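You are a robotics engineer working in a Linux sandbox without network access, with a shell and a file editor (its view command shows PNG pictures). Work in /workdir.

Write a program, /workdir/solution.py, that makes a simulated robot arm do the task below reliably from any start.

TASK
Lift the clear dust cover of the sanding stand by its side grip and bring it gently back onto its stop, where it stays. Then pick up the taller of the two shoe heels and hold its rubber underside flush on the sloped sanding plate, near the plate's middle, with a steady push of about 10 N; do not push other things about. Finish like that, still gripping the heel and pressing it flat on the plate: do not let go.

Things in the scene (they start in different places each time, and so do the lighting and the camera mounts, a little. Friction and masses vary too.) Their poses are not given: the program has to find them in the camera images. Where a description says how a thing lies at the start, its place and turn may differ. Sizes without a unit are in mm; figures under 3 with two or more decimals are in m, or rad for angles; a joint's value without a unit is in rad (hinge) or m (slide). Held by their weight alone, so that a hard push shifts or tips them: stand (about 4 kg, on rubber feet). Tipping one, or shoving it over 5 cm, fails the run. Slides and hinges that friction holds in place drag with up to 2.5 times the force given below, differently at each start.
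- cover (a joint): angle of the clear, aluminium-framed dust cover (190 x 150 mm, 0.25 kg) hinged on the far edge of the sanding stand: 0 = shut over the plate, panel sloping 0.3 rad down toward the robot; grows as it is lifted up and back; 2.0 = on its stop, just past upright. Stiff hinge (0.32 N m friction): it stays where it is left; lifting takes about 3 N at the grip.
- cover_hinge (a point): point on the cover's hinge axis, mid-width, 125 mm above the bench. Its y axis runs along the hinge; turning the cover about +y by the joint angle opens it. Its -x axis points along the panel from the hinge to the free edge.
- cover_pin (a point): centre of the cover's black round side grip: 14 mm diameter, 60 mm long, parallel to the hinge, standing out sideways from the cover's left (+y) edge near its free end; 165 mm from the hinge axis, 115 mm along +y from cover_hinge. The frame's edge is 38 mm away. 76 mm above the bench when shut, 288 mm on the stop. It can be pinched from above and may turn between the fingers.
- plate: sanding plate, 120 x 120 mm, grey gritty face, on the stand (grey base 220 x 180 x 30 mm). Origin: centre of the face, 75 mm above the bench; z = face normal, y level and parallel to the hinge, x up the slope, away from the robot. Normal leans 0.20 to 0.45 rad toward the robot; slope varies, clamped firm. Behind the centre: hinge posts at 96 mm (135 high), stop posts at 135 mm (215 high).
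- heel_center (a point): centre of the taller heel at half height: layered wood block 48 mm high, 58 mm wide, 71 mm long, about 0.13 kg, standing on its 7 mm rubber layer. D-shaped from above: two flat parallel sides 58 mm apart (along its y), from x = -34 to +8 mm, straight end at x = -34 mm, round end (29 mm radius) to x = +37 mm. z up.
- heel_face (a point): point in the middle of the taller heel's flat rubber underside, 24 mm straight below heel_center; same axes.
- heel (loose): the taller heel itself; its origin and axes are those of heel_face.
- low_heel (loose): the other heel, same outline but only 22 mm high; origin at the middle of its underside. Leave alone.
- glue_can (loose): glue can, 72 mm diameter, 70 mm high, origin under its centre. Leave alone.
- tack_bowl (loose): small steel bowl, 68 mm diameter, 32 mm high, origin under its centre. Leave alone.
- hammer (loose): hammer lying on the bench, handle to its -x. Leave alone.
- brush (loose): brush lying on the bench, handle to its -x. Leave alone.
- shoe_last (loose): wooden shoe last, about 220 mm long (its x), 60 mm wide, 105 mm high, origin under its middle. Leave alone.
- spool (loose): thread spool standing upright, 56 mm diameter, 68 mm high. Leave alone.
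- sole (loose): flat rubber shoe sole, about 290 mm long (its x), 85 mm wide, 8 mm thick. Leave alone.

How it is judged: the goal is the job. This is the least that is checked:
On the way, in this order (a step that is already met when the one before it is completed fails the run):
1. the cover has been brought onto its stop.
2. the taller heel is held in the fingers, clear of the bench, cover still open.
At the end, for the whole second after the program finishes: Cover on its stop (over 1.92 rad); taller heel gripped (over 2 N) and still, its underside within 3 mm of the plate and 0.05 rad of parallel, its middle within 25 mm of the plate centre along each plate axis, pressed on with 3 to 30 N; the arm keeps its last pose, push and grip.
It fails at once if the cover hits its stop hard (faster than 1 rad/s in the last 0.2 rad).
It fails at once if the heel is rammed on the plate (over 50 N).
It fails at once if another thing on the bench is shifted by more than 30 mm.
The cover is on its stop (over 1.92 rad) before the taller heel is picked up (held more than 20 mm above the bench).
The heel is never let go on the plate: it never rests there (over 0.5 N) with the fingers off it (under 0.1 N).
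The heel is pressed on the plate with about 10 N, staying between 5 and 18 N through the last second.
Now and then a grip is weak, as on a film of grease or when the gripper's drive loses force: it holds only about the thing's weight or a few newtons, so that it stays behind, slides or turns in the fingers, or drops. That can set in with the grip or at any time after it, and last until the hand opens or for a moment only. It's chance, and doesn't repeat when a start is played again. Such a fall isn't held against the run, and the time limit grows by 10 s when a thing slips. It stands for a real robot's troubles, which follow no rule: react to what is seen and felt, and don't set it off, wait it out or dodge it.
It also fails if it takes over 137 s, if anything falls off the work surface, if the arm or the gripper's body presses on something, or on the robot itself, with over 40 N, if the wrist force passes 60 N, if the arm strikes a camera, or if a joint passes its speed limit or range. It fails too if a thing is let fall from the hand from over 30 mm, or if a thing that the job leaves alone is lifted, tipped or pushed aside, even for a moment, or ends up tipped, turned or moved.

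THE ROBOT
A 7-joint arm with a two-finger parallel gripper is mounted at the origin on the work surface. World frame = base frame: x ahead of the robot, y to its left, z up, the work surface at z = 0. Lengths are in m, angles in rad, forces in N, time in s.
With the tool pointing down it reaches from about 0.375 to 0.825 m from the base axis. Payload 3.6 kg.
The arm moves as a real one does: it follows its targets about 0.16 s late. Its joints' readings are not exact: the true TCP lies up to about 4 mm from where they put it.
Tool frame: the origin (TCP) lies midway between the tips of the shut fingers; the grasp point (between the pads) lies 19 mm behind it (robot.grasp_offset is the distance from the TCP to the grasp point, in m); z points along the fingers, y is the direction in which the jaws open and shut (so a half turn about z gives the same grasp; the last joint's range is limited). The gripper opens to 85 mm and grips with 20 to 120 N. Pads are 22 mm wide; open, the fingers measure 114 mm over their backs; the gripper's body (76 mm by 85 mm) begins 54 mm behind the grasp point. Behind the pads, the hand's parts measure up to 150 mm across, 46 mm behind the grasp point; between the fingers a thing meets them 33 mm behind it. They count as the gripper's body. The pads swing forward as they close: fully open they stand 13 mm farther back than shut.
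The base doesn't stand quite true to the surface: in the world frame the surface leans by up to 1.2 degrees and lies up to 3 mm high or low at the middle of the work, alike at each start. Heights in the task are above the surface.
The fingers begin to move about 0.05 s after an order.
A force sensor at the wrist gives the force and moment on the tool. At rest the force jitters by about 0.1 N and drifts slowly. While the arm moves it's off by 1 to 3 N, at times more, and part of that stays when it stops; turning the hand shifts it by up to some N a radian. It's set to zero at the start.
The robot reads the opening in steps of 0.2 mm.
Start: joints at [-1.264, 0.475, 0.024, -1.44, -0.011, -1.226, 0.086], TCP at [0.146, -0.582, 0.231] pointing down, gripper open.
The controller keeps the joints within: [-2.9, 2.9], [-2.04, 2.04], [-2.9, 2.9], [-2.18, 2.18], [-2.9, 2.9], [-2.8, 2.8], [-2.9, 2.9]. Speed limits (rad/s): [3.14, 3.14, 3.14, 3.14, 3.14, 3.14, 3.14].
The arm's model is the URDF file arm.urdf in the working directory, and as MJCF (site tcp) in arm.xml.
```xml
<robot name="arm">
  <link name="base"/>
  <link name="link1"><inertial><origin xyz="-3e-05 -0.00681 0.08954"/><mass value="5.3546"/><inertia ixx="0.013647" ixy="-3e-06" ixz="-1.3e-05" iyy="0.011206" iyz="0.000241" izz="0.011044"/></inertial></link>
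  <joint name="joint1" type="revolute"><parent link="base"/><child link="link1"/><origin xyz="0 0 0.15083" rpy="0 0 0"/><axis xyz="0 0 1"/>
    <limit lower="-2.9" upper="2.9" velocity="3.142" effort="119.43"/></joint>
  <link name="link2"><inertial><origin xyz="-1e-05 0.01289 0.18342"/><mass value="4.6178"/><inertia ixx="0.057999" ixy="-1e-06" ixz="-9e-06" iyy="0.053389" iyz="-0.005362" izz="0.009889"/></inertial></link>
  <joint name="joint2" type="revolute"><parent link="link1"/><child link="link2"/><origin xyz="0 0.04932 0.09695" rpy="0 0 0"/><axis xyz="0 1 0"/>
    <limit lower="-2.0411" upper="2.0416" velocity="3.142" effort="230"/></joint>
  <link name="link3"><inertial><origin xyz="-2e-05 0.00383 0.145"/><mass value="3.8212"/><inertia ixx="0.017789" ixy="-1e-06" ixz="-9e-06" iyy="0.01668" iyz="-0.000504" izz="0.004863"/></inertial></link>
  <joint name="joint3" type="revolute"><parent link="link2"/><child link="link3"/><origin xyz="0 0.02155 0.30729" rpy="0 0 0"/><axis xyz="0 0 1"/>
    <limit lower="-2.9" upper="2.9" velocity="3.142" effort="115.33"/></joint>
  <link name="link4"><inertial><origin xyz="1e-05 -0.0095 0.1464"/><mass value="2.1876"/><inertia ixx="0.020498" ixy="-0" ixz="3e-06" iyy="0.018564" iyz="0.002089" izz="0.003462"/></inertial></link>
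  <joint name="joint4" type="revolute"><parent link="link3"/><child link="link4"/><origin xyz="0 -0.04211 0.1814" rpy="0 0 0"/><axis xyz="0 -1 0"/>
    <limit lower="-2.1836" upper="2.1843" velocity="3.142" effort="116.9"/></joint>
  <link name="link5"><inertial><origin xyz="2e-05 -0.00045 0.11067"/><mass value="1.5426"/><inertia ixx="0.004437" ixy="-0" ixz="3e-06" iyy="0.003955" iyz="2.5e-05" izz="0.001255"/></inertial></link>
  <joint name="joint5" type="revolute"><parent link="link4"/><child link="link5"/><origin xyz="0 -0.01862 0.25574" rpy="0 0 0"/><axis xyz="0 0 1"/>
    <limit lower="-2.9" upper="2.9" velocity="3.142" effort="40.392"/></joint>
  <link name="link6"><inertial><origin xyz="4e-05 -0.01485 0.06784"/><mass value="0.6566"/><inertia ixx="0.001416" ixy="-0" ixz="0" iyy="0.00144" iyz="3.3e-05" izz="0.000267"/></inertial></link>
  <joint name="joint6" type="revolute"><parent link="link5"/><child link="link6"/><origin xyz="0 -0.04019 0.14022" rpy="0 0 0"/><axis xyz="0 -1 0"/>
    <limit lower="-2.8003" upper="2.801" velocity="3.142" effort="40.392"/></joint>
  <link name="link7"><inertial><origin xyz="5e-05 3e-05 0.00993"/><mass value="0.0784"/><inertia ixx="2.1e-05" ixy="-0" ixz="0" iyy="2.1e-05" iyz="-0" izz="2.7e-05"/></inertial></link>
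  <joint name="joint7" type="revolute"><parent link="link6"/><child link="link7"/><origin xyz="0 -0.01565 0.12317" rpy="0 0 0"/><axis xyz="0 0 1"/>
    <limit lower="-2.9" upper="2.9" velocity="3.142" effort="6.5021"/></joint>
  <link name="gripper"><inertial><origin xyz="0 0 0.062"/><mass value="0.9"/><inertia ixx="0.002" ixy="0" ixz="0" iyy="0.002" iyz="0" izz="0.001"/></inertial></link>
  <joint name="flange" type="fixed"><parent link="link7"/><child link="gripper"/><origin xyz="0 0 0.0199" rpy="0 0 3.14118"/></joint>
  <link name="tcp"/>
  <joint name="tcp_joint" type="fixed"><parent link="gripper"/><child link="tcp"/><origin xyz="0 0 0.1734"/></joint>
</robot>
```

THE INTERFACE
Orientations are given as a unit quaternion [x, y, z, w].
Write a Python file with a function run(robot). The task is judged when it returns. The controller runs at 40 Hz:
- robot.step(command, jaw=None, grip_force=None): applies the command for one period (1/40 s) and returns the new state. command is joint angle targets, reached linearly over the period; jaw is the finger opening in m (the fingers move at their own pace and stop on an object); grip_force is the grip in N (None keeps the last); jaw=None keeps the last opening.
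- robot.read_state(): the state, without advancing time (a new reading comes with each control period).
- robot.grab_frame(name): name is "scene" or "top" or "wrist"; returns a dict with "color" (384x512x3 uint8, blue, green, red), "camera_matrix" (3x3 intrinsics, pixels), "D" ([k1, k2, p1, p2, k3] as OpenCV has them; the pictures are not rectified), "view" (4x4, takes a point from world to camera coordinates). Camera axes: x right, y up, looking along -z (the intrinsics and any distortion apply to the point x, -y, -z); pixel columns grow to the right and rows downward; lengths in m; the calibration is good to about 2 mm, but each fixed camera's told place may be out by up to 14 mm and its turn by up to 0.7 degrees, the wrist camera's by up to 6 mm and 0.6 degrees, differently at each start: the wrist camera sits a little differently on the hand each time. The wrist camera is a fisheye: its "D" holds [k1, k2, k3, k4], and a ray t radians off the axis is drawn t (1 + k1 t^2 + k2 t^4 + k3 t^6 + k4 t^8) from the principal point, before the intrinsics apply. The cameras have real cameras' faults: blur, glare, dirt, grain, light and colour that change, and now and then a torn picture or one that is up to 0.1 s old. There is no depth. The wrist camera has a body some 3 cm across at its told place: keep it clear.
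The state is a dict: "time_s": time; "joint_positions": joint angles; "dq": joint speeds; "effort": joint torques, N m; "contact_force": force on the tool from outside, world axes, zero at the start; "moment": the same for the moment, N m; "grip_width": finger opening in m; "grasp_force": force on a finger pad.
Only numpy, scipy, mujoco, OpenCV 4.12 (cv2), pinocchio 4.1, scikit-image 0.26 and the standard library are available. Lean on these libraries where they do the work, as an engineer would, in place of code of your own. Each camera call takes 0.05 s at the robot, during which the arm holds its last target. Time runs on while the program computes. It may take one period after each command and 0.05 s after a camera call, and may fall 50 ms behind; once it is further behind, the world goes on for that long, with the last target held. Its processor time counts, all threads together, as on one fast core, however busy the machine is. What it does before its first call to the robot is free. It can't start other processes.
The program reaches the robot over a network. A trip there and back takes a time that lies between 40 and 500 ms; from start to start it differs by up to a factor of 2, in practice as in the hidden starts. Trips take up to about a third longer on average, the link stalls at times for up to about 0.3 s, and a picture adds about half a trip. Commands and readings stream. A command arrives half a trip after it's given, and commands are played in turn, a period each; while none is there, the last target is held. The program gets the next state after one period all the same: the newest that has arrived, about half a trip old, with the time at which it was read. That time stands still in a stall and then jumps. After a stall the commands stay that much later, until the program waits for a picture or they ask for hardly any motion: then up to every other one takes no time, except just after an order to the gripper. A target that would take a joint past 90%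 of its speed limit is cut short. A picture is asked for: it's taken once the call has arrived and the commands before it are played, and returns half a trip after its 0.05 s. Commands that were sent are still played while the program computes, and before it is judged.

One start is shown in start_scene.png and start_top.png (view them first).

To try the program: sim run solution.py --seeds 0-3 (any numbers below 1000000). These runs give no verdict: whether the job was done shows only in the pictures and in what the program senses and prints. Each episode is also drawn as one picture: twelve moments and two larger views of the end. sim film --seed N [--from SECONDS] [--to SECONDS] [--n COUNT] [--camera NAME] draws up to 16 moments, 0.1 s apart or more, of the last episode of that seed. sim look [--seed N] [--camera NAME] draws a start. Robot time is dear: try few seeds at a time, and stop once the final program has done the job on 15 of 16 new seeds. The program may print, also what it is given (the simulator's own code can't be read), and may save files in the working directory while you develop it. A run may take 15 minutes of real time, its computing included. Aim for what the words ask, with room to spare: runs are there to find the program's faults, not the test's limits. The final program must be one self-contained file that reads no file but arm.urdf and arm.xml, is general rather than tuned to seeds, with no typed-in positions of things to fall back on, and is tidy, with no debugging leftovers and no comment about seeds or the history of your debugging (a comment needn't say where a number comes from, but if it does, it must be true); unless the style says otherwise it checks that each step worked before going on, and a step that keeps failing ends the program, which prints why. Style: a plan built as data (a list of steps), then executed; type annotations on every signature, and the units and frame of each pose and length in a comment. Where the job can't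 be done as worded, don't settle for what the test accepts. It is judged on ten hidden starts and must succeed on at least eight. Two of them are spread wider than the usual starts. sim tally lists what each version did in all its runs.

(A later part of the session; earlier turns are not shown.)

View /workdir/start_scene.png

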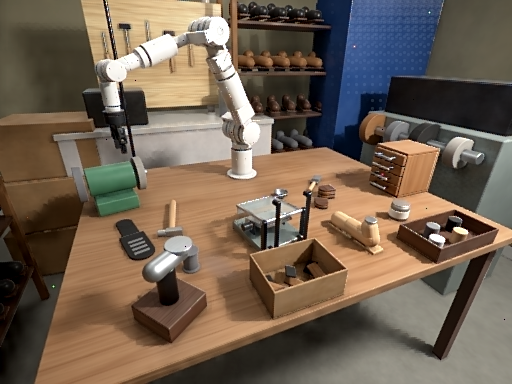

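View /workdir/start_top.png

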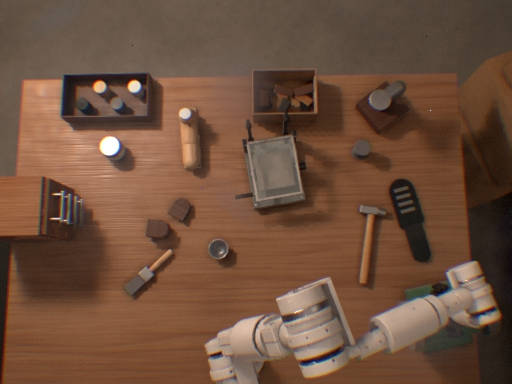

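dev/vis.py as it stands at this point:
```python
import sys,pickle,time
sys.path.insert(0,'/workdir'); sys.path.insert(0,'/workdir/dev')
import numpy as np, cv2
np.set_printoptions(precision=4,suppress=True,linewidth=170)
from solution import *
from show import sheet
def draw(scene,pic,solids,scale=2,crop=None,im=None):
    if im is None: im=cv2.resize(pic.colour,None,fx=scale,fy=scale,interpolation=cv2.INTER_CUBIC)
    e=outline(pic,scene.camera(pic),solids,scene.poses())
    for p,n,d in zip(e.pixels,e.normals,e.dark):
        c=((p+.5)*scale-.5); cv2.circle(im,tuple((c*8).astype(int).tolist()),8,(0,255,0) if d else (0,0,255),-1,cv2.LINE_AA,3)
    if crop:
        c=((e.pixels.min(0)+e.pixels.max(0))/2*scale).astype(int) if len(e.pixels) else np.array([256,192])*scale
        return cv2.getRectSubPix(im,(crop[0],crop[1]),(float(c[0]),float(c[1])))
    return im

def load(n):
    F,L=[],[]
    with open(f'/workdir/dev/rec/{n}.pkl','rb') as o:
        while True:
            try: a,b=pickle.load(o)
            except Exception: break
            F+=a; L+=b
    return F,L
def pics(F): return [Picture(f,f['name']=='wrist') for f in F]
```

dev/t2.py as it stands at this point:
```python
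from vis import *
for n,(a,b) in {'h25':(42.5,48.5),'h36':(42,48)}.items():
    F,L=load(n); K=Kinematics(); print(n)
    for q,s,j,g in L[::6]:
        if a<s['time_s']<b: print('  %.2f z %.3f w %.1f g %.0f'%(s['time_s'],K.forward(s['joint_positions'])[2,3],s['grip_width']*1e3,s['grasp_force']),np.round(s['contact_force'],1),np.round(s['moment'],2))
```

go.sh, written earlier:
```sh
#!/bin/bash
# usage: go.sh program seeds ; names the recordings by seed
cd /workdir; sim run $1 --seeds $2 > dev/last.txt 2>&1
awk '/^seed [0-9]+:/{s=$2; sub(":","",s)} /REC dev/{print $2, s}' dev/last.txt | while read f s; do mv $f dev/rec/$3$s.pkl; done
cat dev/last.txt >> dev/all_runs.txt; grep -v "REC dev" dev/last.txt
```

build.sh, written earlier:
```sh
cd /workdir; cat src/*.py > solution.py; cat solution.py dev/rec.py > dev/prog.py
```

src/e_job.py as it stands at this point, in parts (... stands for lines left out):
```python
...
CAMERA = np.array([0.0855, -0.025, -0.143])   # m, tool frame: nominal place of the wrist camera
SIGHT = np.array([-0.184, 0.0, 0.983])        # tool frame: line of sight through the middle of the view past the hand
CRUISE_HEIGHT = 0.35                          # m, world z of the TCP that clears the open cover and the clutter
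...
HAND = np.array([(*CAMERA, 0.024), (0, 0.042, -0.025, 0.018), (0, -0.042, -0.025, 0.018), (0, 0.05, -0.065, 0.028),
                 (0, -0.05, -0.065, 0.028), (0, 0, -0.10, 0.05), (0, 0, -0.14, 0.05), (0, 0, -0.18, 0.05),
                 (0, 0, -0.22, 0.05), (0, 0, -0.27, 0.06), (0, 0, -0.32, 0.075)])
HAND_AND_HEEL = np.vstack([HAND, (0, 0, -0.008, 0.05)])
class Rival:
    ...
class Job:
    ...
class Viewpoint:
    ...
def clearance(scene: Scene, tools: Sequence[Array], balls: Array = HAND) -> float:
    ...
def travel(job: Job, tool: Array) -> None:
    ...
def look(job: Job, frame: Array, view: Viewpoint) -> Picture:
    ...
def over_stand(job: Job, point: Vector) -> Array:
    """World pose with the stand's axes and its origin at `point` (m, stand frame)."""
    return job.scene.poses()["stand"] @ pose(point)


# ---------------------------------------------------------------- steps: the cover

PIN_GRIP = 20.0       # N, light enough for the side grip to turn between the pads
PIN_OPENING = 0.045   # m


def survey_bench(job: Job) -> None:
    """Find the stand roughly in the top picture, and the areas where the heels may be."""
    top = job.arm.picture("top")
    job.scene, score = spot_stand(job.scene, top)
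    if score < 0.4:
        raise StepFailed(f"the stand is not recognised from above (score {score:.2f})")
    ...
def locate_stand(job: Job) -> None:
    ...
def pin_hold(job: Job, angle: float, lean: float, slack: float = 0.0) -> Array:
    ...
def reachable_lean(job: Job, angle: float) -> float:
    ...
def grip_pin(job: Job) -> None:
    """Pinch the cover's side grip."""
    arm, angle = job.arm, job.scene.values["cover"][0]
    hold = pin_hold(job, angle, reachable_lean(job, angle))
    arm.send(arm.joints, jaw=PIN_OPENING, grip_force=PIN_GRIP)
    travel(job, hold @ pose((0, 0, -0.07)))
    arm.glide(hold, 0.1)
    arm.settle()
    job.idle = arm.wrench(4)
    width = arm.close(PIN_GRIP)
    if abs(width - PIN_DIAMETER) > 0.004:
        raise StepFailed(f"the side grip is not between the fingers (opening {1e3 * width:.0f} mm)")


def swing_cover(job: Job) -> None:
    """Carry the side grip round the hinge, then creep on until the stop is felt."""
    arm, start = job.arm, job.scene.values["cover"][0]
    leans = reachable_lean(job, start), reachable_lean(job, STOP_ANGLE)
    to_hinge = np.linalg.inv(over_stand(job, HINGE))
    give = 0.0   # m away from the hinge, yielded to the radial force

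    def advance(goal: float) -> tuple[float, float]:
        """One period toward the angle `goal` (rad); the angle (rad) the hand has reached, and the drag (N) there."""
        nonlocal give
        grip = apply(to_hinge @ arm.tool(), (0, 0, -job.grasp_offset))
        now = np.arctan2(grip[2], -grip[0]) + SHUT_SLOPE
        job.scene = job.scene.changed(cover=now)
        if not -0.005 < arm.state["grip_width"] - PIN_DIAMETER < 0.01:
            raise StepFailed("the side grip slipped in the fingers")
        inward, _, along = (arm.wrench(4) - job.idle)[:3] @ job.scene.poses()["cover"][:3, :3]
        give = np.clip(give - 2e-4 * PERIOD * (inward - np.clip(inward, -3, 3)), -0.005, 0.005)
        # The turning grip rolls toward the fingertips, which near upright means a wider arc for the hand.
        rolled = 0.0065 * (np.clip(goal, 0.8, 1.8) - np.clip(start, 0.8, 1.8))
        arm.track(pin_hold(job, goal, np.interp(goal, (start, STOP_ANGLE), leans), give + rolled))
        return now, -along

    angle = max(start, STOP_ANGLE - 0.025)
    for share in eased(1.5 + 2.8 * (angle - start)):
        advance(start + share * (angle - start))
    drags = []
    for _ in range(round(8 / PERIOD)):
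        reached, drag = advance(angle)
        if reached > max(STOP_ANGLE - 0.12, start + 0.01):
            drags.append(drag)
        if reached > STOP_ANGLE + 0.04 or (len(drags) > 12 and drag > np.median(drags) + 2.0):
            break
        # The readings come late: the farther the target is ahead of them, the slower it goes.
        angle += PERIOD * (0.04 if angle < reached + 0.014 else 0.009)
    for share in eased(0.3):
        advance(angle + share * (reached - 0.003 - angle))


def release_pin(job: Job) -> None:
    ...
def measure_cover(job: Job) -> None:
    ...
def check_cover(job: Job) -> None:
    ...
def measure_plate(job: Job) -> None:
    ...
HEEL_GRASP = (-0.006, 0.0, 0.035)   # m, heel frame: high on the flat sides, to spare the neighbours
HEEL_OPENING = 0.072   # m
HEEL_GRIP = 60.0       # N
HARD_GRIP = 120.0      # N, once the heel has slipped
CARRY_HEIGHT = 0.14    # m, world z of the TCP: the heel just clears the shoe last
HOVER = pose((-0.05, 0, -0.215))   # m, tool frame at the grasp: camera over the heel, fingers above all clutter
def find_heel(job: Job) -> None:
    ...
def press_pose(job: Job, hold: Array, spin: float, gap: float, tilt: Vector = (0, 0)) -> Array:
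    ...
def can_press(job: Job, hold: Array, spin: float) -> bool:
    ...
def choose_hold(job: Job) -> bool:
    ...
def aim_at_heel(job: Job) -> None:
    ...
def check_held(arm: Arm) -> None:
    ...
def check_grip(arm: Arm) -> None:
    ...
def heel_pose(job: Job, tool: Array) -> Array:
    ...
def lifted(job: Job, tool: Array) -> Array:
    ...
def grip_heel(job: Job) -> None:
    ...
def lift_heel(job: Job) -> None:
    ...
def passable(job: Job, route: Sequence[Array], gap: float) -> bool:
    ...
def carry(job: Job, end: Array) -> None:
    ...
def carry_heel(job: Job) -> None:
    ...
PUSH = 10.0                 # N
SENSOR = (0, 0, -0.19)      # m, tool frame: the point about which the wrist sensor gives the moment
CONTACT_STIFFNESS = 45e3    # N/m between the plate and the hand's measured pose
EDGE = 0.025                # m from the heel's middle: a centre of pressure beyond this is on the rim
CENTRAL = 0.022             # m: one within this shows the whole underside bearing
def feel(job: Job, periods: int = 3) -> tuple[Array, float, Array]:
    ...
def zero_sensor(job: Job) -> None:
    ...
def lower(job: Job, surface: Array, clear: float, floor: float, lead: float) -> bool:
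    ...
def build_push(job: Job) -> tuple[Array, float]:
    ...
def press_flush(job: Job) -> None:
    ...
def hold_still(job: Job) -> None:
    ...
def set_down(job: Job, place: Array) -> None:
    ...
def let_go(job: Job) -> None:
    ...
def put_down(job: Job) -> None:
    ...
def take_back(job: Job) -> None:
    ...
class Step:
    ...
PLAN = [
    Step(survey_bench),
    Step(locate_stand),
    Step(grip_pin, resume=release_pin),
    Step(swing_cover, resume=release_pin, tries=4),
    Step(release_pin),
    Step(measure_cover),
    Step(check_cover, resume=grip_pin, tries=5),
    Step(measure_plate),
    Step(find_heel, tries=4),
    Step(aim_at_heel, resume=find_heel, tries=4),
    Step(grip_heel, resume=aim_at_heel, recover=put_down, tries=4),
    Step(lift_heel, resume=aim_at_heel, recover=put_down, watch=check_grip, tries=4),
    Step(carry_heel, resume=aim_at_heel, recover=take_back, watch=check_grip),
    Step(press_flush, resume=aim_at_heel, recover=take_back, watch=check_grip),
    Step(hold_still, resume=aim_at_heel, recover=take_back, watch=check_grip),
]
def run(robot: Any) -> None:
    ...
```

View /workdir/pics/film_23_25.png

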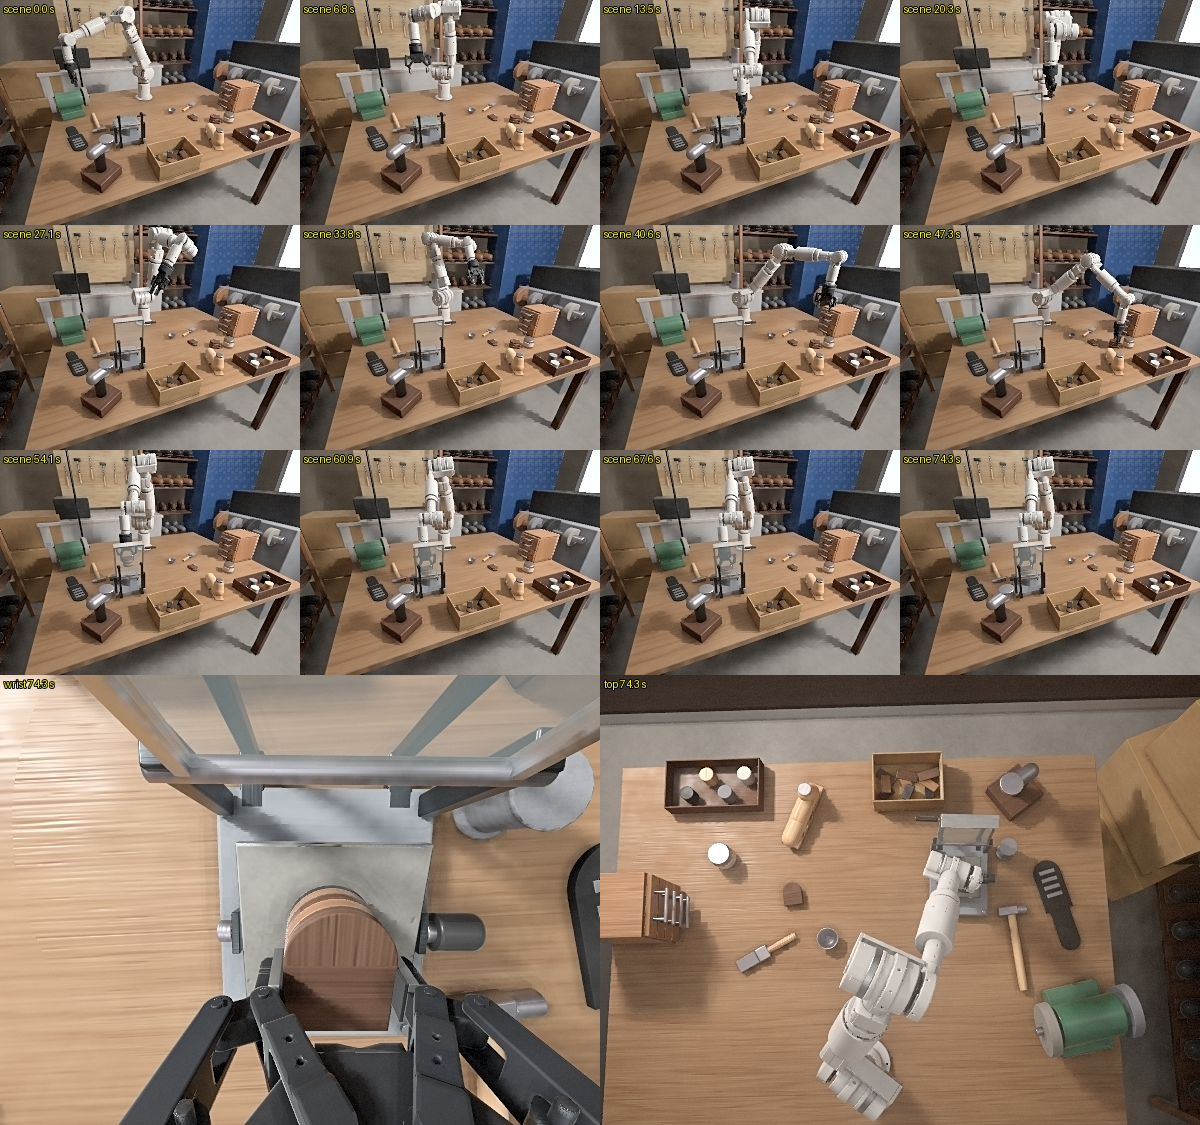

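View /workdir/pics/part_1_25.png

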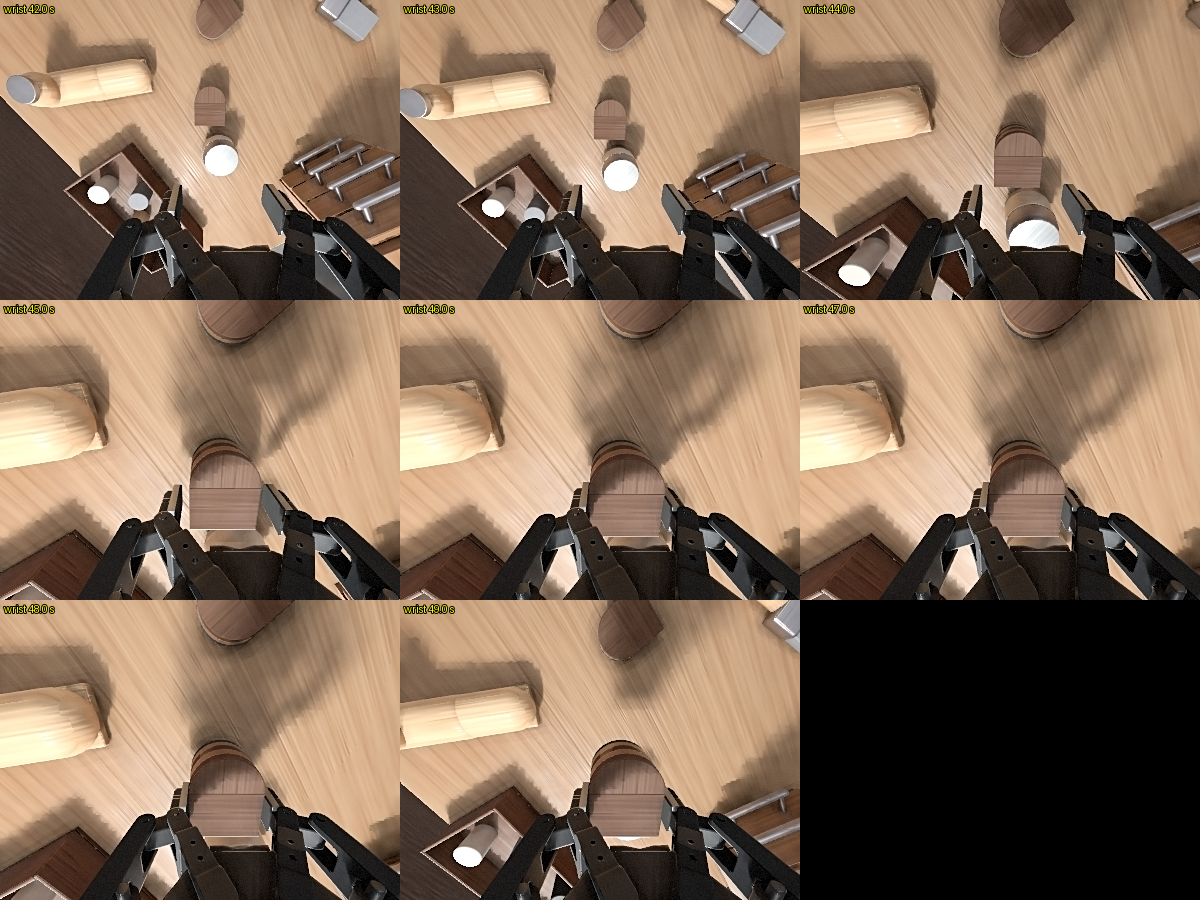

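```bash
cd /workdir && cat > dev/inject.py <<'E'

# ---- fault injection (dev only): briefly loosen the jaws
_send=Arm.send; _st={'pin':0,'heel':0}
def _bad(s,joints,jaw=None,grip_force=None):
    w=s.state['grip_width']; z=s.target[2,3]
    if PIN_AT and _st['pin']<PIN_N and (_st['pin'] or (w<0.016 and z>PIN_AT)):
        _st['pin']+=1; jaw=0.021 if _st['pin']<PIN_N else 0.0
    if _st['heel']<14 and (_st['heel'] or (0.05<w<0.06 and z>0.135 and s.target[1,3]<HEEL_Y)):
        _st['heel']+=1; jaw=0.060 if _st['heel']<14 else 0.0
    _send(s,joints,jaw,grip_force)
Arm.send=_bad
E
(cat dev/prog.py; echo "PIN_AT,PIN_N,HEEL_Y=0.11,30,0.2"; cat dev/inject.py) > dev/x1.py; dev/go.sh dev/x1.py 36 i
```

```text
seed 36: ran (87.02 s, 3.38 s of it while the program computed)
  peaks : {'wrist_N': 35.71, 'joint_speed': 0.44}
      0.0 s  survey_bench
        spot_stand (([ 0.5865, -0.2205, -0.    ]), 0.62)
      0.0 s  locate_stand
        fit_stand ([([-0.0011,  0.0013, -0.0041, -0.0063,  0.0003,  0.0044]), ([ 0.0021, -0.0098, -0.0065]), ([ 0.5925, -0.2168, -0.0535]), ([0.1605])], 0.6)
      9.8 s  grip_pin
     17.0 s  swing_cover
             failed: the side grip slipped in the fingers
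     27.6 s  release_pin
     28.9 s  measure_cover
     30.8 s  check_cover
             failed: the cover stands at 1.92 rad, short of its stop
     30.8 s  grip_pin
     35.6 s  swing_cover
     42.3 s  release_pin
     43.6 s  measure_cover
     46.1 s  check_cover
     46.1 s  measure_plate
     49.1 s  find_heel
        heel_merit (([ 0.5066,  0.2842, -0.623 ]), 0.93)
        heel_merit (([ 0.5235,  0.1899, -1.5762]), 0.16)
        heel_merit (([0.6462, 0.3559, 1.6001]), 0.44)
        heel_merit (([ 0.4719,  0.5607, -3.1412]), 0.0)
        heel_merit (([0.6333, 0.2902, 1.3592]), 0.0)
     56.2 s  aim_at_heel
        choose_hold (True, ([ 0., -0., -1.]), 0.0, 'cover', ([1.9945]), 'stand', ([ 0.6009, -0.2186, -0.1124]), 'slope', ([0.3832]))
        heel_merit (([ 0.5066,  0.2831, -0.6237]), 1.12)
     59.8 s  grip_heel
     64.3 s  lift_heel
        stripes 0.85 0.29
     65.9 s  carry_heel
        stripes 0.67 0.31
     72.1 s  press_flush
        lower (True, 77.2)
        build_push (77.5, ([-28.4333,  17.763 ,   3.9243]), 9.6)
        lower (True, 80.6)
        build_push (80.9, ([28.7005, -6.2725,  2.9452]), 7.7)
        lower (True, 83.3)
        build_push (84.4, ([  1.517 , -15.4356,   3.5443]), 11.5)
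     84.4 s  hold_still
    The heel is flush on the plate, pressed on with 11.5 N.
1 run
```

```bash
cd /workdir && cat > dev/t_swing.py <<'E'
from vis import *
n,a,b=sys.argv[1],float(sys.argv[2]),float(sys.argv[3]); st=int(sys.argv[4])
F,L=load(n); K=Kinematics(); P=pics(F[:4]); sc,q=fit_stand(spot_stand(Scene(),P[0])[0],P[1:4])
H=np.linalg.inv(sc.poses()['stand']@pose(HINGE))
def ar(q):
    g=apply(H@K.forward(q),(0,0,-0.019)); return np.arctan2(g[2],-g[0])+0.3,np.hypot(g[0],g[2])*1e3
for q,s,j,g in L[::st]:
    if a<s['time_s']<b:
        an,r=ar(s['joint_positions']); f=np.array(s['contact_force'])@sc.changed(cover=an).poses()['cover'][:3,:3]
        print('%.2f cmd %.3f %.1f now %.3f %.1f w %.1f g %2.0f'%(s['time_s'],*ar(q),an,r,s['grip_width']*1e3,s['grasp_force']),np.round(f,1),np.round(s['moment'],2))
E
python3 dev/t_swing.py i36 17 28.5 8; echo; python3 dev/t_swing.py h36 14.7 25 10
```

```text
17.09 cmd 0.162 164.9 now 0.163 163.9 w 12.8 g 23 [5.7 1.2 3.8] [-0.13 -1.28  0.04]
17.29 cmd 0.164 164.8 now 0.163 163.9 w 12.8 g 23 [5.7 1.2 3.7] [-0.13 -1.28  0.02]
17.50 cmd 0.168 164.6 now 0.163 163.9 w 12.8 g 23 [5.7 1.3 3.7] [-0.13 -1.28  0.03]
17.70 cmd 0.179 164.5 now 0.163 163.9 w 12.8 g 23 [6.2 1.3 3.3] [-0.16 -1.38  0.04]
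17.90 cmd 0.197 164.4 now 0.163 163.9 w 12.8 g 23 [7.7 0.8 2.2] [-0.22 -1.68  0.03]
18.10 cmd 0.223 164.1 now 0.164 164.0 w 12.8 g 23 [10.9  0.8  1. ] [-0.27 -2.29  0.04]
18.30 cmd 0.259 163.8 now 0.165 164.9 w 12.8 g 23 [11.5  0.4 -3.5] [-0.37 -2.45  0.08]
18.50 cmd 0.304 163.4 now 0.182 165.6 w 12.8 g 22 [11.1  0.6 -4.7] [-0.35 -2.23  0.09]
18.70 cmd 0.359 163.1 now 0.210 165.9 w 12.8 g 22 [ 9.4 -0.6 -5.5] [-0.4  -1.92  0.1 ]
18.90 cmd 0.424 162.8 now 0.246 166.4 w 12.8 g 22 [ 8.9 -0.9 -6.7] [-0.48 -1.51  0.09]
19.10 cmd 0.497 162.6 now 0.292 166.9 w 12.8 g 22 [ 6.9 -1.5 -7.7] [-0.55 -1.06  0.07]
19.30 cmd 0.578 162.4 now 0.346 167.4 w 12.8 g 22 [ 4.4  0.5 -6.9] [-0.18 -0.72  0.09]
19.49 cmd 0.666 162.4 now 0.421 168.0 w 12.8 g 22 [-2.9  1.4 -8.1] [0.01 0.89 0.07]
19.70 cmd 0.760 162.5 now 0.504 168.1 w 12.8 g 22 [-8.6  2.1 -8.1] [0.24 1.84 0.03]
19.90 cmd 0.858 163.0 now 0.585 167.6 w 12.8 g 21 [-8.6  3.8 -7.6] [ 0.45  2.02 -0.04]
20.09 cmd 0.960 163.8 now 0.670 167.1 w 12.8 g 21 [-8.7  4.3 -8.2] [ 0.58  2.12 -0.07]
20.30 cmd 1.063 164.6 now 0.768 166.7 w 12.8 g 21 [-8.5  4.7 -8. ] [ 0.61  2.23 -0.13]
20.49 cmd 1.166 165.4 now 0.863 166.8 w 12.8 g 21 [-9.7  4.3 -8. ] [ 0.65  2.35 -0.18]
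20.70 cmd 1.267 166.2 now 0.981 168.4 w 12.8 g 21 [-8.9  4.4 -8.3] [ 0.66  2.48 -0.17]
20.88 cmd 1.366 167.0 now 1.081 169.5 w 12.8 g 20 [-10.5   4.5  -8.2] [ 0.64  2.54 -0.19]
21.10 cmd 1.461 167.9 now 1.192 170.5 w 12.8 g 20 [-13.    5.2  -8.4] [ 0.66  2.85 -0.21]
21.30 cmd 1.549 168.7 now 1.292 171.5 w 12.8 g 20 [-14.9   4.7  -9. ] [ 0.66  3.11 -0.21]
21.50 cmd 1.631 169.6 now 1.390 172.8 w 12.7 g 20 [-20.2   4.8  -9.1] [ 0.68  3.47 -0.21]
21.69 cmd 1.705 170.6 now 1.479 174.9 w 12.5 g 20 [-26.4   5.4 -10.1] [ 0.91  3.81 -0.22]
21.77 cmd 1.771 171.9 now 1.513 175.8 w 12.3 g 21 [-28.2   3.6 -10.3] [ 0.52  3.89 -0.21]
22.10 cmd 1.827 173.0 now 1.648 179.4 w 11.7 g 23 [-34.1   5.   -9.9] [ 0.67  3.52 -0.2 ]
22.30 cmd 1.873 174.0 now 1.681 180.3 w 11.5 g 23 [-33.5   3.9 -10.9] [ 0.57  3.31 -0.18]
22.49 cmd 1.910 175.0 now 1.740 181.8 w 11.2 g 24 [-33.4   3.8  -9.7] [ 0.56  2.81 -0.18]
22.69 cmd 1.937 176.1 now 1.799 183.4 w 10.6 g 25 [-31.3   3.9  -9.3] [ 0.54  2.26 -0.17]
22.90 cmd 1.956 176.8 now 1.850 184.6 w 10.3 g 25 [-29.4   3.4  -8.8] [ 0.4   1.85 -0.16]
23.08 cmd 1.968 176.8 now 1.886 185.4 w 10.0 g 25 [-27.5   3.5  -8. ] [ 0.36  1.56 -0.15]
23.30 cmd 1.973 176.8 now 1.918 186.1 w 9.6 g 24 [-25.3   3.1  -7.3] [ 0.32  1.27 -0.14]
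23.50 cmd 1.975 176.8 now 1.939 186.5 w 9.5 g 24 [-24.4   2.8  -7.2] [ 0.27  1.14 -0.13]
23.69 cmd 1.975 176.8 now 1.953 186.8 w 9.5 g 24 [-24.9   3.   -7.1] [ 0.24  1.02 -0.12]
23.90 cmd 1.977 176.8 now 1.960 186.9 w 9.3 g 24 [-25.    2.9  -7.3] [ 0.2   1.   -0.13]
24.10 cmd 1.979 176.8 now 1.963 186.9 w 9.3 g 24 [-25.    2.6  -7.2] [ 0.24  0.99 -0.12]
24.30 cmd 1.981 176.8 now 1.965 187.0 w 9.3 g 24 [-25.1   2.9  -7.3] [ 0.23  0.98 -0.12]
24.50 cmd 1.983 176.8 now 1.966 187.0 w 9.3 g 24 [-25.1   2.5  -7.3] [ 0.24  0.97 -0.12]
24.69 cmd 1.984 176.8 now 1.968 187.0 w 9.3 g 24 [-25.1   2.6  -7.3] [ 0.23  0.97 -0.12]
24.90 cmd 1.986 176.8 now 1.970 187.1 w 9.1 g 24 [-25.1   2.7  -7. ] [ 0.22  0.89 -0.12]
25.10 cmd 1.988 176.8 now 1.972 187.1 w 9.1 g 24 [-25.2   2.6  -7.2] [ 0.2   0.88 -0.12]
25.28 cmd 1.990 176.8 now 1.974 187.2 w 9.1 g 24 [-25.4   2.6  -7.2] [ 0.19  0.88 -0.12]
25.49 cmd 1.992 176.8 now 1.975 187.2 w 9.1 g 24 [-25.3   2.4  -7.1] [ 0.18  0.87 -0.12]
25.70 cmd 1.993 176.8 now 1.977 187.2 w 9.1 g 24 [-25.1   2.6  -7.1] [ 0.18  0.86 -0.13]
25.89 cmd 1.995 176.8 now 1.979 187.2 w 9.1 g 24 [-25.4   2.5  -7.3] [ 0.18  0.86 -0.12]
26.10 cmd 1.997 176.8 now 1.981 187.3 w 9.1 g 24 [-25.6   2.5  -7.3] [ 0.18  0.85 -0.12]
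26.28 cmd 1.999 176.8 now 1.982 187.3 w 9.1 g 24 [-25.7   2.7  -7.3] [ 0.21  0.85 -0.12]
26.50 cmd 2.001 176.8 now 1.984 187.3 w 9.1 g 24 [-25.9   2.6  -7.1] [ 0.2   0.84 -0.12]
26.70 cmd 2.002 176.8 now 1.986 187.3 w 9.1 g 24 [-26.2   2.8  -7.2] [ 0.22  0.83 -0.12]
26.90 cmd 2.004 176.8 now 1.988 187.4 w 9.1 g 24 [-26.    2.7  -7.3] [ 0.21  0.82 -0.12]
27.09 cmd 2.006 176.8 now 1.989 187.4 w 9.1 g 24 [-26.2   2.8  -7.5] [ 0.19  0.82 -0.12]
27.30 cmd 2.008 176.8 now 1.991 187.4 w 9.1 g 24 [-26.2   2.6  -7.3] [ 0.17  0.82 -0.12]
27.48 cmd 2.010 176.8 now 1.993 187.4 w 9.1 g 24 [-26.3   2.4  -7.4] [ 0.16  0.81 -0.12]
27.70 cmd 2.011 176.8 now 1.995 187.5 w 9.0 g 24 [-26.3   2.4  -7.3] [ 0.15  0.73 -0.12]
27.90 cmd 2.011 176.8 now 1.997 187.6 w 9.0 g 24 [-26.1   2.5  -7. ] [ 0.15  0.72 -0.11]
28.10 cmd 2.011 176.8 now 1.999 184.6 w 17.4 g  0 [ 0.6 -2.5 -1.3] [-0.3   0.09 -0.02]
28.30 cmd 2.011 176.8 now 2.009 179.7 w 44.8 g  0 [ 0.3  1.7 -0.7] [-0.    0.01 -0.01]

14.80 cmd 0.164 165.0 now 0.164 165.4 w 13.0 g 22 [-1.   1.6  1.8] [0.06 0.13 0.01]
15.06 cmd 0.167 165.0 now 0.164 165.4 w 13.0 g 22 [-1.   1.8  1.6] [0.06 0.12 0.02]
15.30 cmd 0.179 165.0 now 0.164 165.4 w 13.0 g 22 [-0.9  1.8  1.6] [0.06 0.13 0.01]
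15.54 cmd 0.201 165.0 now 0.164 165.4 w 13.0 g 22 [-1.1  1.7  1.4] [0.05 0.13 0.01]
15.81 cmd 0.237 165.0 now 0.164 165.4 w 13.0 g 22 [-0.7  1.4 -2.8] [-0.04 -0.01  0.02]
16.06 cmd 0.287 165.0 now 0.192 165.6 w 13.0 g 22 [ 4.   0.7 -7. ] [-0.18 -0.69  0.02]
16.31 cmd 0.353 164.9 now 0.233 165.7 w 13.0 g 21 [ 2.3  1.9 -7.5] [-0.03 -0.39  0.01]
16.56 cmd 0.433 165.0 now 0.285 165.8 w 13.0 g 21 [ 1.2  2.7 -7.9] [ 0.2  -0.07  0.01]
16.81 cmd 0.527 165.0 now 0.351 165.9 w 13.0 g 21 [ 0.7  2.7 -8.4] [0.22 0.12 0.02]
17.06 cmd 0.633 165.0 now 0.430 166.2 w 13.0 g 21 [-0.4  2.8 -7.8] [0.3  0.41 0.02]
17.30 cmd 0.749 165.0 now 0.518 166.5 w 13.0 g 21 [-5.2  3.  -7.9] [ 0.37  1.27 -0.01]
17.56 cmd 0.871 165.6 now 0.623 167.1 w 13.0 g 21 [-7.5  3.3 -7.8] [ 0.43  1.7  -0.01]
17.81 cmd 0.999 166.7 now 0.734 167.7 w 13.0 g 20 [-9.3  4.8 -7.2] [ 0.6   2.21 -0.02]
18.05 cmd 1.128 167.9 now 0.853 168.0 w 13.0 g 20 [-9.6  4.2 -7.7] [ 0.63  2.37 -0.04]
18.31 cmd 1.255 169.0 now 0.999 169.6 w 13.0 g 20 [-4.5  4.4 -7. ] [ 0.51  1.62 -0.03]
18.56 cmd 1.379 169.9 now 1.135 171.3 w 13.0 g 20 [-0.5  3.5 -7.2] [ 0.4   1.16 -0.03]
18.81 cmd 1.495 170.6 now 1.260 172.8 w 13.0 g 20 [ 0.5  2.9 -7.3] [ 0.41  1.15 -0.03]
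19.06 cmd 1.602 171.4 now 1.381 174.1 w 13.0 g 20 [-0.   3.2 -6. ] [ 0.45  1.25 -0.03]
19.31 cmd 1.697 172.0 now 1.495 175.3 w 13.0 g 19 [ 0.3  2.8 -6.9] [ 0.4   1.31 -0.03]
19.56 cmd 1.778 172.5 now 1.600 176.4 w 13.0 g 19 [ 0.2  3.4 -6.7] [ 0.41  1.34 -0.04]
19.81 cmd 1.845 172.7 now 1.693 177.3 w 13.0 g 20 [-1.   3.7 -6.7] [ 0.45  1.31 -0.03]
20.06 cmd 1.897 172.7 now 1.773 178.0 w 13.0 g 19 [ 0.2  3.3 -6.2] [ 0.4   1.3  -0.03]
20.31 cmd 1.934 172.7 now 1.839 178.5 w 13.0 g 20 [-2.8  4.  -6. ] [ 0.49  1.3  -0.04]
20.56 cmd 1.958 172.7 now 1.890 178.9 w 13.0 g 19 [-1.5  3.8 -5.7] [ 0.39  1.27 -0.04]
20.81 cmd 1.970 172.7 now 1.926 179.1 w 13.0 g 20 [-2.1  3.7 -6.4] [ 0.42  1.3  -0.04]
21.06 cmd 1.974 172.7 now 1.950 179.2 w 13.0 g 20 [-2.9  3.9 -6.4] [ 0.43  1.23 -0.04]
21.31 cmd 1.975 172.7 now 1.962 179.2 w 13.0 g 20 [-1.9  3.4 -6.1] [ 0.42  1.28 -0.04]
21.56 cmd 1.981 172.7 now 1.967 179.3 w 13.0 g 20 [-2.3  3.5 -6. ] [ 0.4   1.25 -0.04]
21.77 cmd 1.983 172.7 now 1.968 179.3 w 13.0 g 20 [-2.2  3.3 -6.1] [ 0.41  1.25 -0.04]
22.03 cmd 1.987 172.7 now 1.973 179.3 w 13.0 g 20 [-2.6  3.4 -5.9] [ 0.4   1.22 -0.04]
22.31 cmd 1.989 172.7 now 1.974 179.3 w 13.0 g 20 [-2.3  3.4 -6.1] [ 0.4   1.24 -0.04]
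22.56 cmd 1.991 172.7 now 1.976 179.3 w 13.0 g 20 [-2.3  3.2 -6. ] [ 0.4   1.26 -0.03]
22.81 cmd 1.993 172.7 now 1.980 179.3 w 13.0 g 20 [-2.3  3.5 -6. ] [ 0.42  1.2  -0.04]
23.06 cmd 1.996 172.7 now 1.982 179.4 w 13.0 g 20 [-2.3  3.6 -5.9] [ 0.39  1.23 -0.04]
23.31 cmd 1.999 172.7 now 1.984 179.3 w 13.0 g 20 [-2.2  3.5 -5.8] [ 0.38  1.26 -0.04]
23.56 cmd 2.001 172.7 now 1.987 179.4 w 13.0 g 20 [-2.2  3.1 -6.1] [ 0.37  1.26 -0.04]
23.81 cmd 2.003 172.7 now 1.987 179.4 w 13.0 g 20 [-2.8  3.4 -7.7] [ 0.41  1.54 -0.04]
24.06 cmd 1.997 172.7 now 1.988 179.4 w 13.0 g 20 [-3.1  3.6 -9.1] [ 0.44  1.79 -0.05]
24.31 cmd 1.984 172.7 now 1.988 179.3 w 13.0 g 20 [ -3.5   3.8 -10.6] [ 0.52  2.04 -0.05]
24.56 cmd 1.984 172.7 now 1.988 179.3 w 13.0 g 20 [ -3.5   3.7 -11.7] [ 0.54  2.24 -0.05]
24.81 cmd 1.984 172.7 now 1.998 178.7 w 18.9 g  0 [ 0.4  2.  -0.1] [ 0.02 -0.01 -0.01]
```

```bash
cd /workdir && cat > dev/t2.py <<'E'
from vis import *
K=Kinematics()
for n in 'c0 d3 d4 e3 e5 e30 f6 f7 f9 f13 f28 h25 h6 h36 h1 i36'.split():
    F,L=load(n); P=pics(F[:4]); sc,q=fit_stand(spot_stand(Scene(),P[0])[0],P[1:4])
    H=np.linalg.inv(sc.poses()['stand']@pose(HINGE))
    I=[i for i,l in enumerate(L[:F[4]['i']]) if l[1]['grip_width']<0.015 and l[1]['grasp_force']>5]
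    idle=np.mean([l[1]['contact_force'] for l in L[I[0]-24:I[0]-20]],0); R=[]
    for i in I[5:]:
        s=L[i][1]; g=apply(H@K.forward(s['joint_positions']),(0,0,-0.019)); an=np.arctan2(g[2],-g[0])+0.3
        f=(np.mean([l[1]['contact_force'] for l in L[i-3:i+1]],0)-idle)@sc.changed(cover=an).poses()['cover'][:3,:3]
        R.append([an,*f,np.linalg.norm(f),s['grip_width']*1e3,s['grasp_force'],np.hypot(g[0],g[2])*1e3])
    R=np.array(R); print(n,'radial %.1f..%.1f side %.1f..%.1f along %.1f max %.1f w %.1f..%.1f g %.0f..%.0f'%(R[:,1].min(),R[:,1].max(),R[:,2].min(),R[:,2].max(),R[:,3].min(),R[:,4].max(),R[:,5].min(),R[:,5].max(),R[:,6].min(),R[:,6].max()),
      'by angle',np.round([R[np.abs(R[:,0]-a).argmin(),1] for a in np.arange(0.3,2.0,0.2)]), R[-1,7].round())
E
python3 dev/t2.py
```

```text
c0 radial -13.2..10.1 side -1.9..3.2 along -8.3 max 15.2 w 12.8..13.0 g 19..22 by angle [  0.   3.  -8.  -8.  -4.  -8. -13. -12.  -7.] 180.0
d3 radial -9.7..10.6 side -4.8..5.6 along -10.1 max 13.1 w 13.0..13.0 g 19..22 by angle [10.  8. -0. -9. -6. -6. -6. -5. -5.] 177.0
d4 radial -8.7..9.6 side -1.6..3.3 along -9.5 max 11.7 w 13.0..13.0 g 19..22 by angle [ 6.  1. -7. -7. -1. -5. -8. -7. -5.] 177.0
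e3 radial -9.4..10.1 side -4.4..5.2 along -10.5 max 12.8 w 13.0..13.0 g 19..22 by angle [ 9.  8.  1. -9. -5. -5. -5. -4. -5.] 177.0
e5 radial -10.6..7.0 side -0.2..7.8 along -11.5 max 14.7 w 13.0..13.5 g 9..22 by angle [  6.   4.  -6. -10.  -4.  -3.  -6.  -7.  -5.] 176.0
e30 radial -9.2..10.1 side -1.5..1.2 along -10.4 max 12.9 w 12.8..13.0 g 19..22 by angle [10.  6. -7. -8. -2. -3. -7. -7. -5.] 179.0
f6 radial -12.8..10.2 side -1.1..2.7 along -10.2 max 14.6 w 13.0..13.0 g 19..22 by angle [  9.   4.  -8. -12. -10. -10.  -9.  -7.  -5.] 178.0
f7 radial -13.5..9.0 side -1.8..3.0 along -10.5 max 15.4 w 13.0..13.5 g 9..22 by angle [  8.   3.  -5.  -5.  -2.  -7. -13. -11.  -7.] 178.0
f9 radial -9.2..11.3 side -2.9..3.0 along -12.9 max 15.2 w 13.0..13.0 g 19..22 by angle [10.  8. -2. -7. -2. -3. -5. -5. -5.] 172.0
f13 radial -8.4..11.3 side -0.0..2.0 along -10.8 max 12.7 w 13.0..13.0 g 20..22 by angle [11.  9.  2. -8. -2. -2. -5. -6. -5.] 174.0
f28 radial -9.9..10.8 side -3.5..3.0 along -9.4 max 12.5 w 13.0..13.2 g 19..23 by angle [ 8.  6. -5. -9. -6. -2. -5. -6. -6.] 175.0
h25 radial -8.1..11.8 side -4.3..3.3 along -11.4 max 14.0 w 13.0..13.2 g 20..23 by angle [ 9.  8.  1. -7. -3. -3. -5. -3. -6.] 173.0
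h6 radial -13.8..11.3 side -1.9..3.0 along -10.7 max 15.4 w 13.0..13.0 g 19..22 by angle [  9.   3.  -8. -13.  -9.  -9.  -8.  -7.  -5.] 176.0
h36 radial -9.1..4.9 side -0.8..3.0 along -11.1 max 12.7 w 13.0..13.0 g 19..22 by angle [ 2. -3. -8. -9. -1.  1. -0. -1. -2.] 179.0
h1 radial -9.9..3.3 side -0.4..2.0 along -11.5 max 14.2 w 13.0..13.2 g 19..22 by angle [ 1. -5. -7. -7. -1. -2. -5. -6. -6.] 180.0
i36 radial -34.3..13.6 side -2.6..4.0 along -11.5 max 35.8 w 9.0..12.8 g 12..25 by angle [  8.  -8.  -8.  -9. -10. -15. -26. -33. -27.] 188.0
```

```bash
cd /workdir && python3 - <<'E'
p='src/e_job.py'; s=open(p).read()
a='''        if not -0.005 < arm.state["grip_width"] - PIN_DIAMETER < 0.01:
            raise StepFailed("the side grip slipped in the fingers")
        inward, _, along = (arm.wrench(4) - job.idle)[:3] @ job.scene.poses()["cover"][:3, :3]
'''
b='''        if not -0.001 < arm.state["grip_width"] - pinched < 0.01:
            raise StepFailed("the side grip slipped in the fingers")
        force = (arm.wrench(4) - job.idle)[:3]
        if np.linalg.norm(force) > PIN_OVERLOAD:
            raise StepFailed("the hand is off the side grip's arc and strains at it")
        inward, _, along = force @ job.scene.poses()["cover"][:3, :3]
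'''
assert a in s; s=s.replace(a,b)
s=s.replace('''    arm, start = job.arm, job.scene.values["cover"][0]
    leans''','''    arm, start, pinched = job.arm, job.scene.values["cover"][0], job.arm.state["grip_width"]
    leans''')
s=s.replace('''PIN_OPENING = 0.045   # m
''','''PIN_OPENING = 0.045   # m
PIN_OVERLOAD = 19.0   # N on the wrist; much more would shift the stand
''')
s=s.replace('if abs(width - PIN_DIAMETER) > 0.004:','if not -0.002 < width - PIN_DIAMETER < 0.004:')
open(p,'w').write(s)
E
sh dev/build.sh
cat > dev/inject.py <<'E'

# ---- fault injection (dev only): briefly loosen the jaws
_send=Arm.send; _st={'pin':0,'heel':0}
def _bad(s,joints,jaw=None,grip_force=None):
    w=s.state['grip_width']; z=s.target[2,3]; g=s.state['grasp_force']
    if _st['pin']<PIN_N and (_st['pin'] or (g>15 and w<0.016 and z>PIN_AT)):
        _st['pin']+=1; jaw=0.017 if _st['pin']<PIN_N else 0.0
    if _st['heel']<14 and (_st['heel'] or (g>50 and 0.05<w<0.06 and z>0.135 and s.target[1,3]<HEEL_Y)):
        _st['heel']+=1; jaw=0.060 if _st['heel']<14 else 0.0
    _send(s,joints,jaw,grip_force)
Arm.send=_bad
E
(cat dev/prog.py; echo "PIN_AT,PIN_N,HEEL_Y=0.11,9,0.2"; cat dev/inject.py) > dev/x1.py; dev/go.sh dev/x1.py 36 i
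```

```text
seed 36: ran (117.28 s, 6.24 s of it while the program computed)
  peaks : {'wrist_N': 24.26, 'joint_speed': 0.44}
      0.0 s  survey_bench
        spot_stand (([ 0.5865, -0.2205, -0.    ]), 0.62)
      0.0 s  locate_stand
        fit_stand ([([-0.0012,  0.001 , -0.004 , -0.0072,  0.0008,  0.0032]), ([ 0.0021, -0.0099, -0.0056]), ([ 0.5923, -0.2168, -0.0524]), ([0.1597])], 0.59)
      9.4 s  grip_pin
     14.5 s  swing_cover
             failed: the hand is off the side grip's arc and strains at it
     18.7 s  release_pin
     19.9 s  measure_cover
     22.3 s  check_cover
             failed: the cover stands at 1.35 rad, short of its stop
     22.3 s  grip_pin
     26.8 s  swing_cover
     34.4 s  release_pin
     35.6 s  measure_cover
     38.1 s  check_cover
     38.1 s  measure_plate
     41.0 s  find_heel
        heel_merit (([ 0.5064,  0.2841, -0.6257]), 0.94)
        heel_merit (([ 0.5234,  0.1899, -1.5771]), 0.0)
        heel_merit (([0.6458, 0.3559, 1.6055]), 0.0)
        heel_merit (([ 0.4711,  0.5607, -3.1547]), 0.0)
        heel_merit (([ 0.6318,  0.291 , -1.6861]), 0.0)
     48.1 s  aim_at_heel
        choose_hold (True, ([ 0., -0., -1.]), 0.0, 'cover', ([1.9949]), 'stand', ([ 0.5974, -0.2177, -0.0904]), 'slope', ([0.3859]))
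        heel_merit (([ 0.5067,  0.2833, -0.6175]), 1.09)
     51.4 s  grip_heel
             failed: the grip on the heel has gone weak
        lower (False, 59.0)
     60.5 s  aim_at_heel
        choose_hold (True, ([ 0., -0., -1.]), 0.0, 'cover', ([1.9949]), 'stand', ([ 0.5974, -0.2177, -0.0904]), 'slope', ([0.3859]))
        heel_merit (([ 0.5072,  0.2833, -0.6194]), 1.16)
     61.7 s  grip_heel
     66.4 s  lift_heel
        stripes 0.87 0.27
     68.0 s  carry_heel
             failed: the grip on the heel has gone weak
     72.3 s  aim_at_heel
        choose_hold (True, ([ 0., -0., -1.]), 0.0, 'cover', ([1.9949]), 'stand', ([ 0.5974, -0.2177, -0.0904]), 'slope', ([0.3859]))
        heel_merit (([0.5341, 0.1705, 3.3311]), 0.0)
             failed: none of the candidates proves to be the taller heel, within reach
     73.8 s  find_heel
        heel_merit (([0.5326, 0.1806, 4.9367]), 0.16)
        heel_merit (([ 0.6364,  0.2929, -1.6088]), 0.0)
        heel_merit (([0.4831, 0.5445, 3.1649]), 0.0)
        heel_merit (([ 0.5308,  0.047 , -2.6311]), 0.0)
        heel_merit (([ 0.7196, -0.204 ,  1.8056]), 0.0)
             failed: no heel of the taller one's height in this area
     79.6 s  find_heel
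        heel_merit (([0.5143, 0.1897, 0.5371]), 0.0)
        heel_merit (([0.6466, 0.3546, 2.0881]), 0.0)
        heel_merit (([0.5209, 0.0599, 0.5713]), 0.0)
        heel_merit (([ 0.6034,  0.2971, -0.0147]), 0.0)
        heel_merit (([ 0.4719,  0.5594, -3.1705]), 0.0)
             failed: no heel of the taller one's height in this area
     86.3 s  find_heel
        heel_merit (([0.526 , 0.1892, 1.4113]), 0.0)
        heel_merit (([ 0.6379,  0.3532, -2.29  ]), 0.0)
        heel_merit (([0.6853, 0.1992, 2.8865]), 0.34)
        heel_merit (([0.7663, 0.1778, 2.8862]), 0.55)
        heel_merit (([0.5324, 0.0565, 0.795 ]), 0.0)
     94.0 s  aim_at_heel
        choose_hold (True, ([ 0.,  0., -1.]), 3.14, 'cover', ([1.9949]), 'stand', ([ 0.5974, -0.2177, -0.0904]), 'slope', ([0.3859]))
        heel_merit (([0.759 , 0.1797, 6.0354]), 0.62)
        choose_hold (True, ([ 0., -0., -1.]), 0.0, 'cover', ([1.9949]), 'stand', ([ 0.5974, -0.2177, -0.0904]), 'slope', ([0.3859]))
        heel_merit (([0.7656, 0.1779, 9.1687]), 0.6)
             failed: none of the candidates proves to be the taller heel, within reach
     99.0 s  find_heel
        heel_merit (([0.5426, 0.1898, 0.2485]), 0.0)
        heel_merit (([ 0.6258,  0.2945, -1.7644]), 0.0)
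        heel_merit (([0.6965, 0.1638, 2.871 ]), 0.0)
        heel_merit (([0.5291, 0.0391, 3.6721]), 0.0)
        heel_merit (([0.5575, 0.5442, 1.8158]), 0.0)
             failed: no heel of the taller one's height in this area
    106.3 s  find_heel
        heel_merit (([0.5013, 0.2139, 1.9081]), 0.15)
        heel_merit (([0.6461, 0.3433, 5.3007]), 0.0)
        heel_merit (([ 0.5486,  0.5669, -0.0277]), 0.0)
        heel_merit (([ 0.585 ,  0.3285, -1.6614]), 0.0)
        heel_merit (([0.4741, 0.5013, 3.1574]), 0.0)
             failed: no heel of the taller one's height in this area
    Giving up: find_heel failed 4 times.
1 run
```

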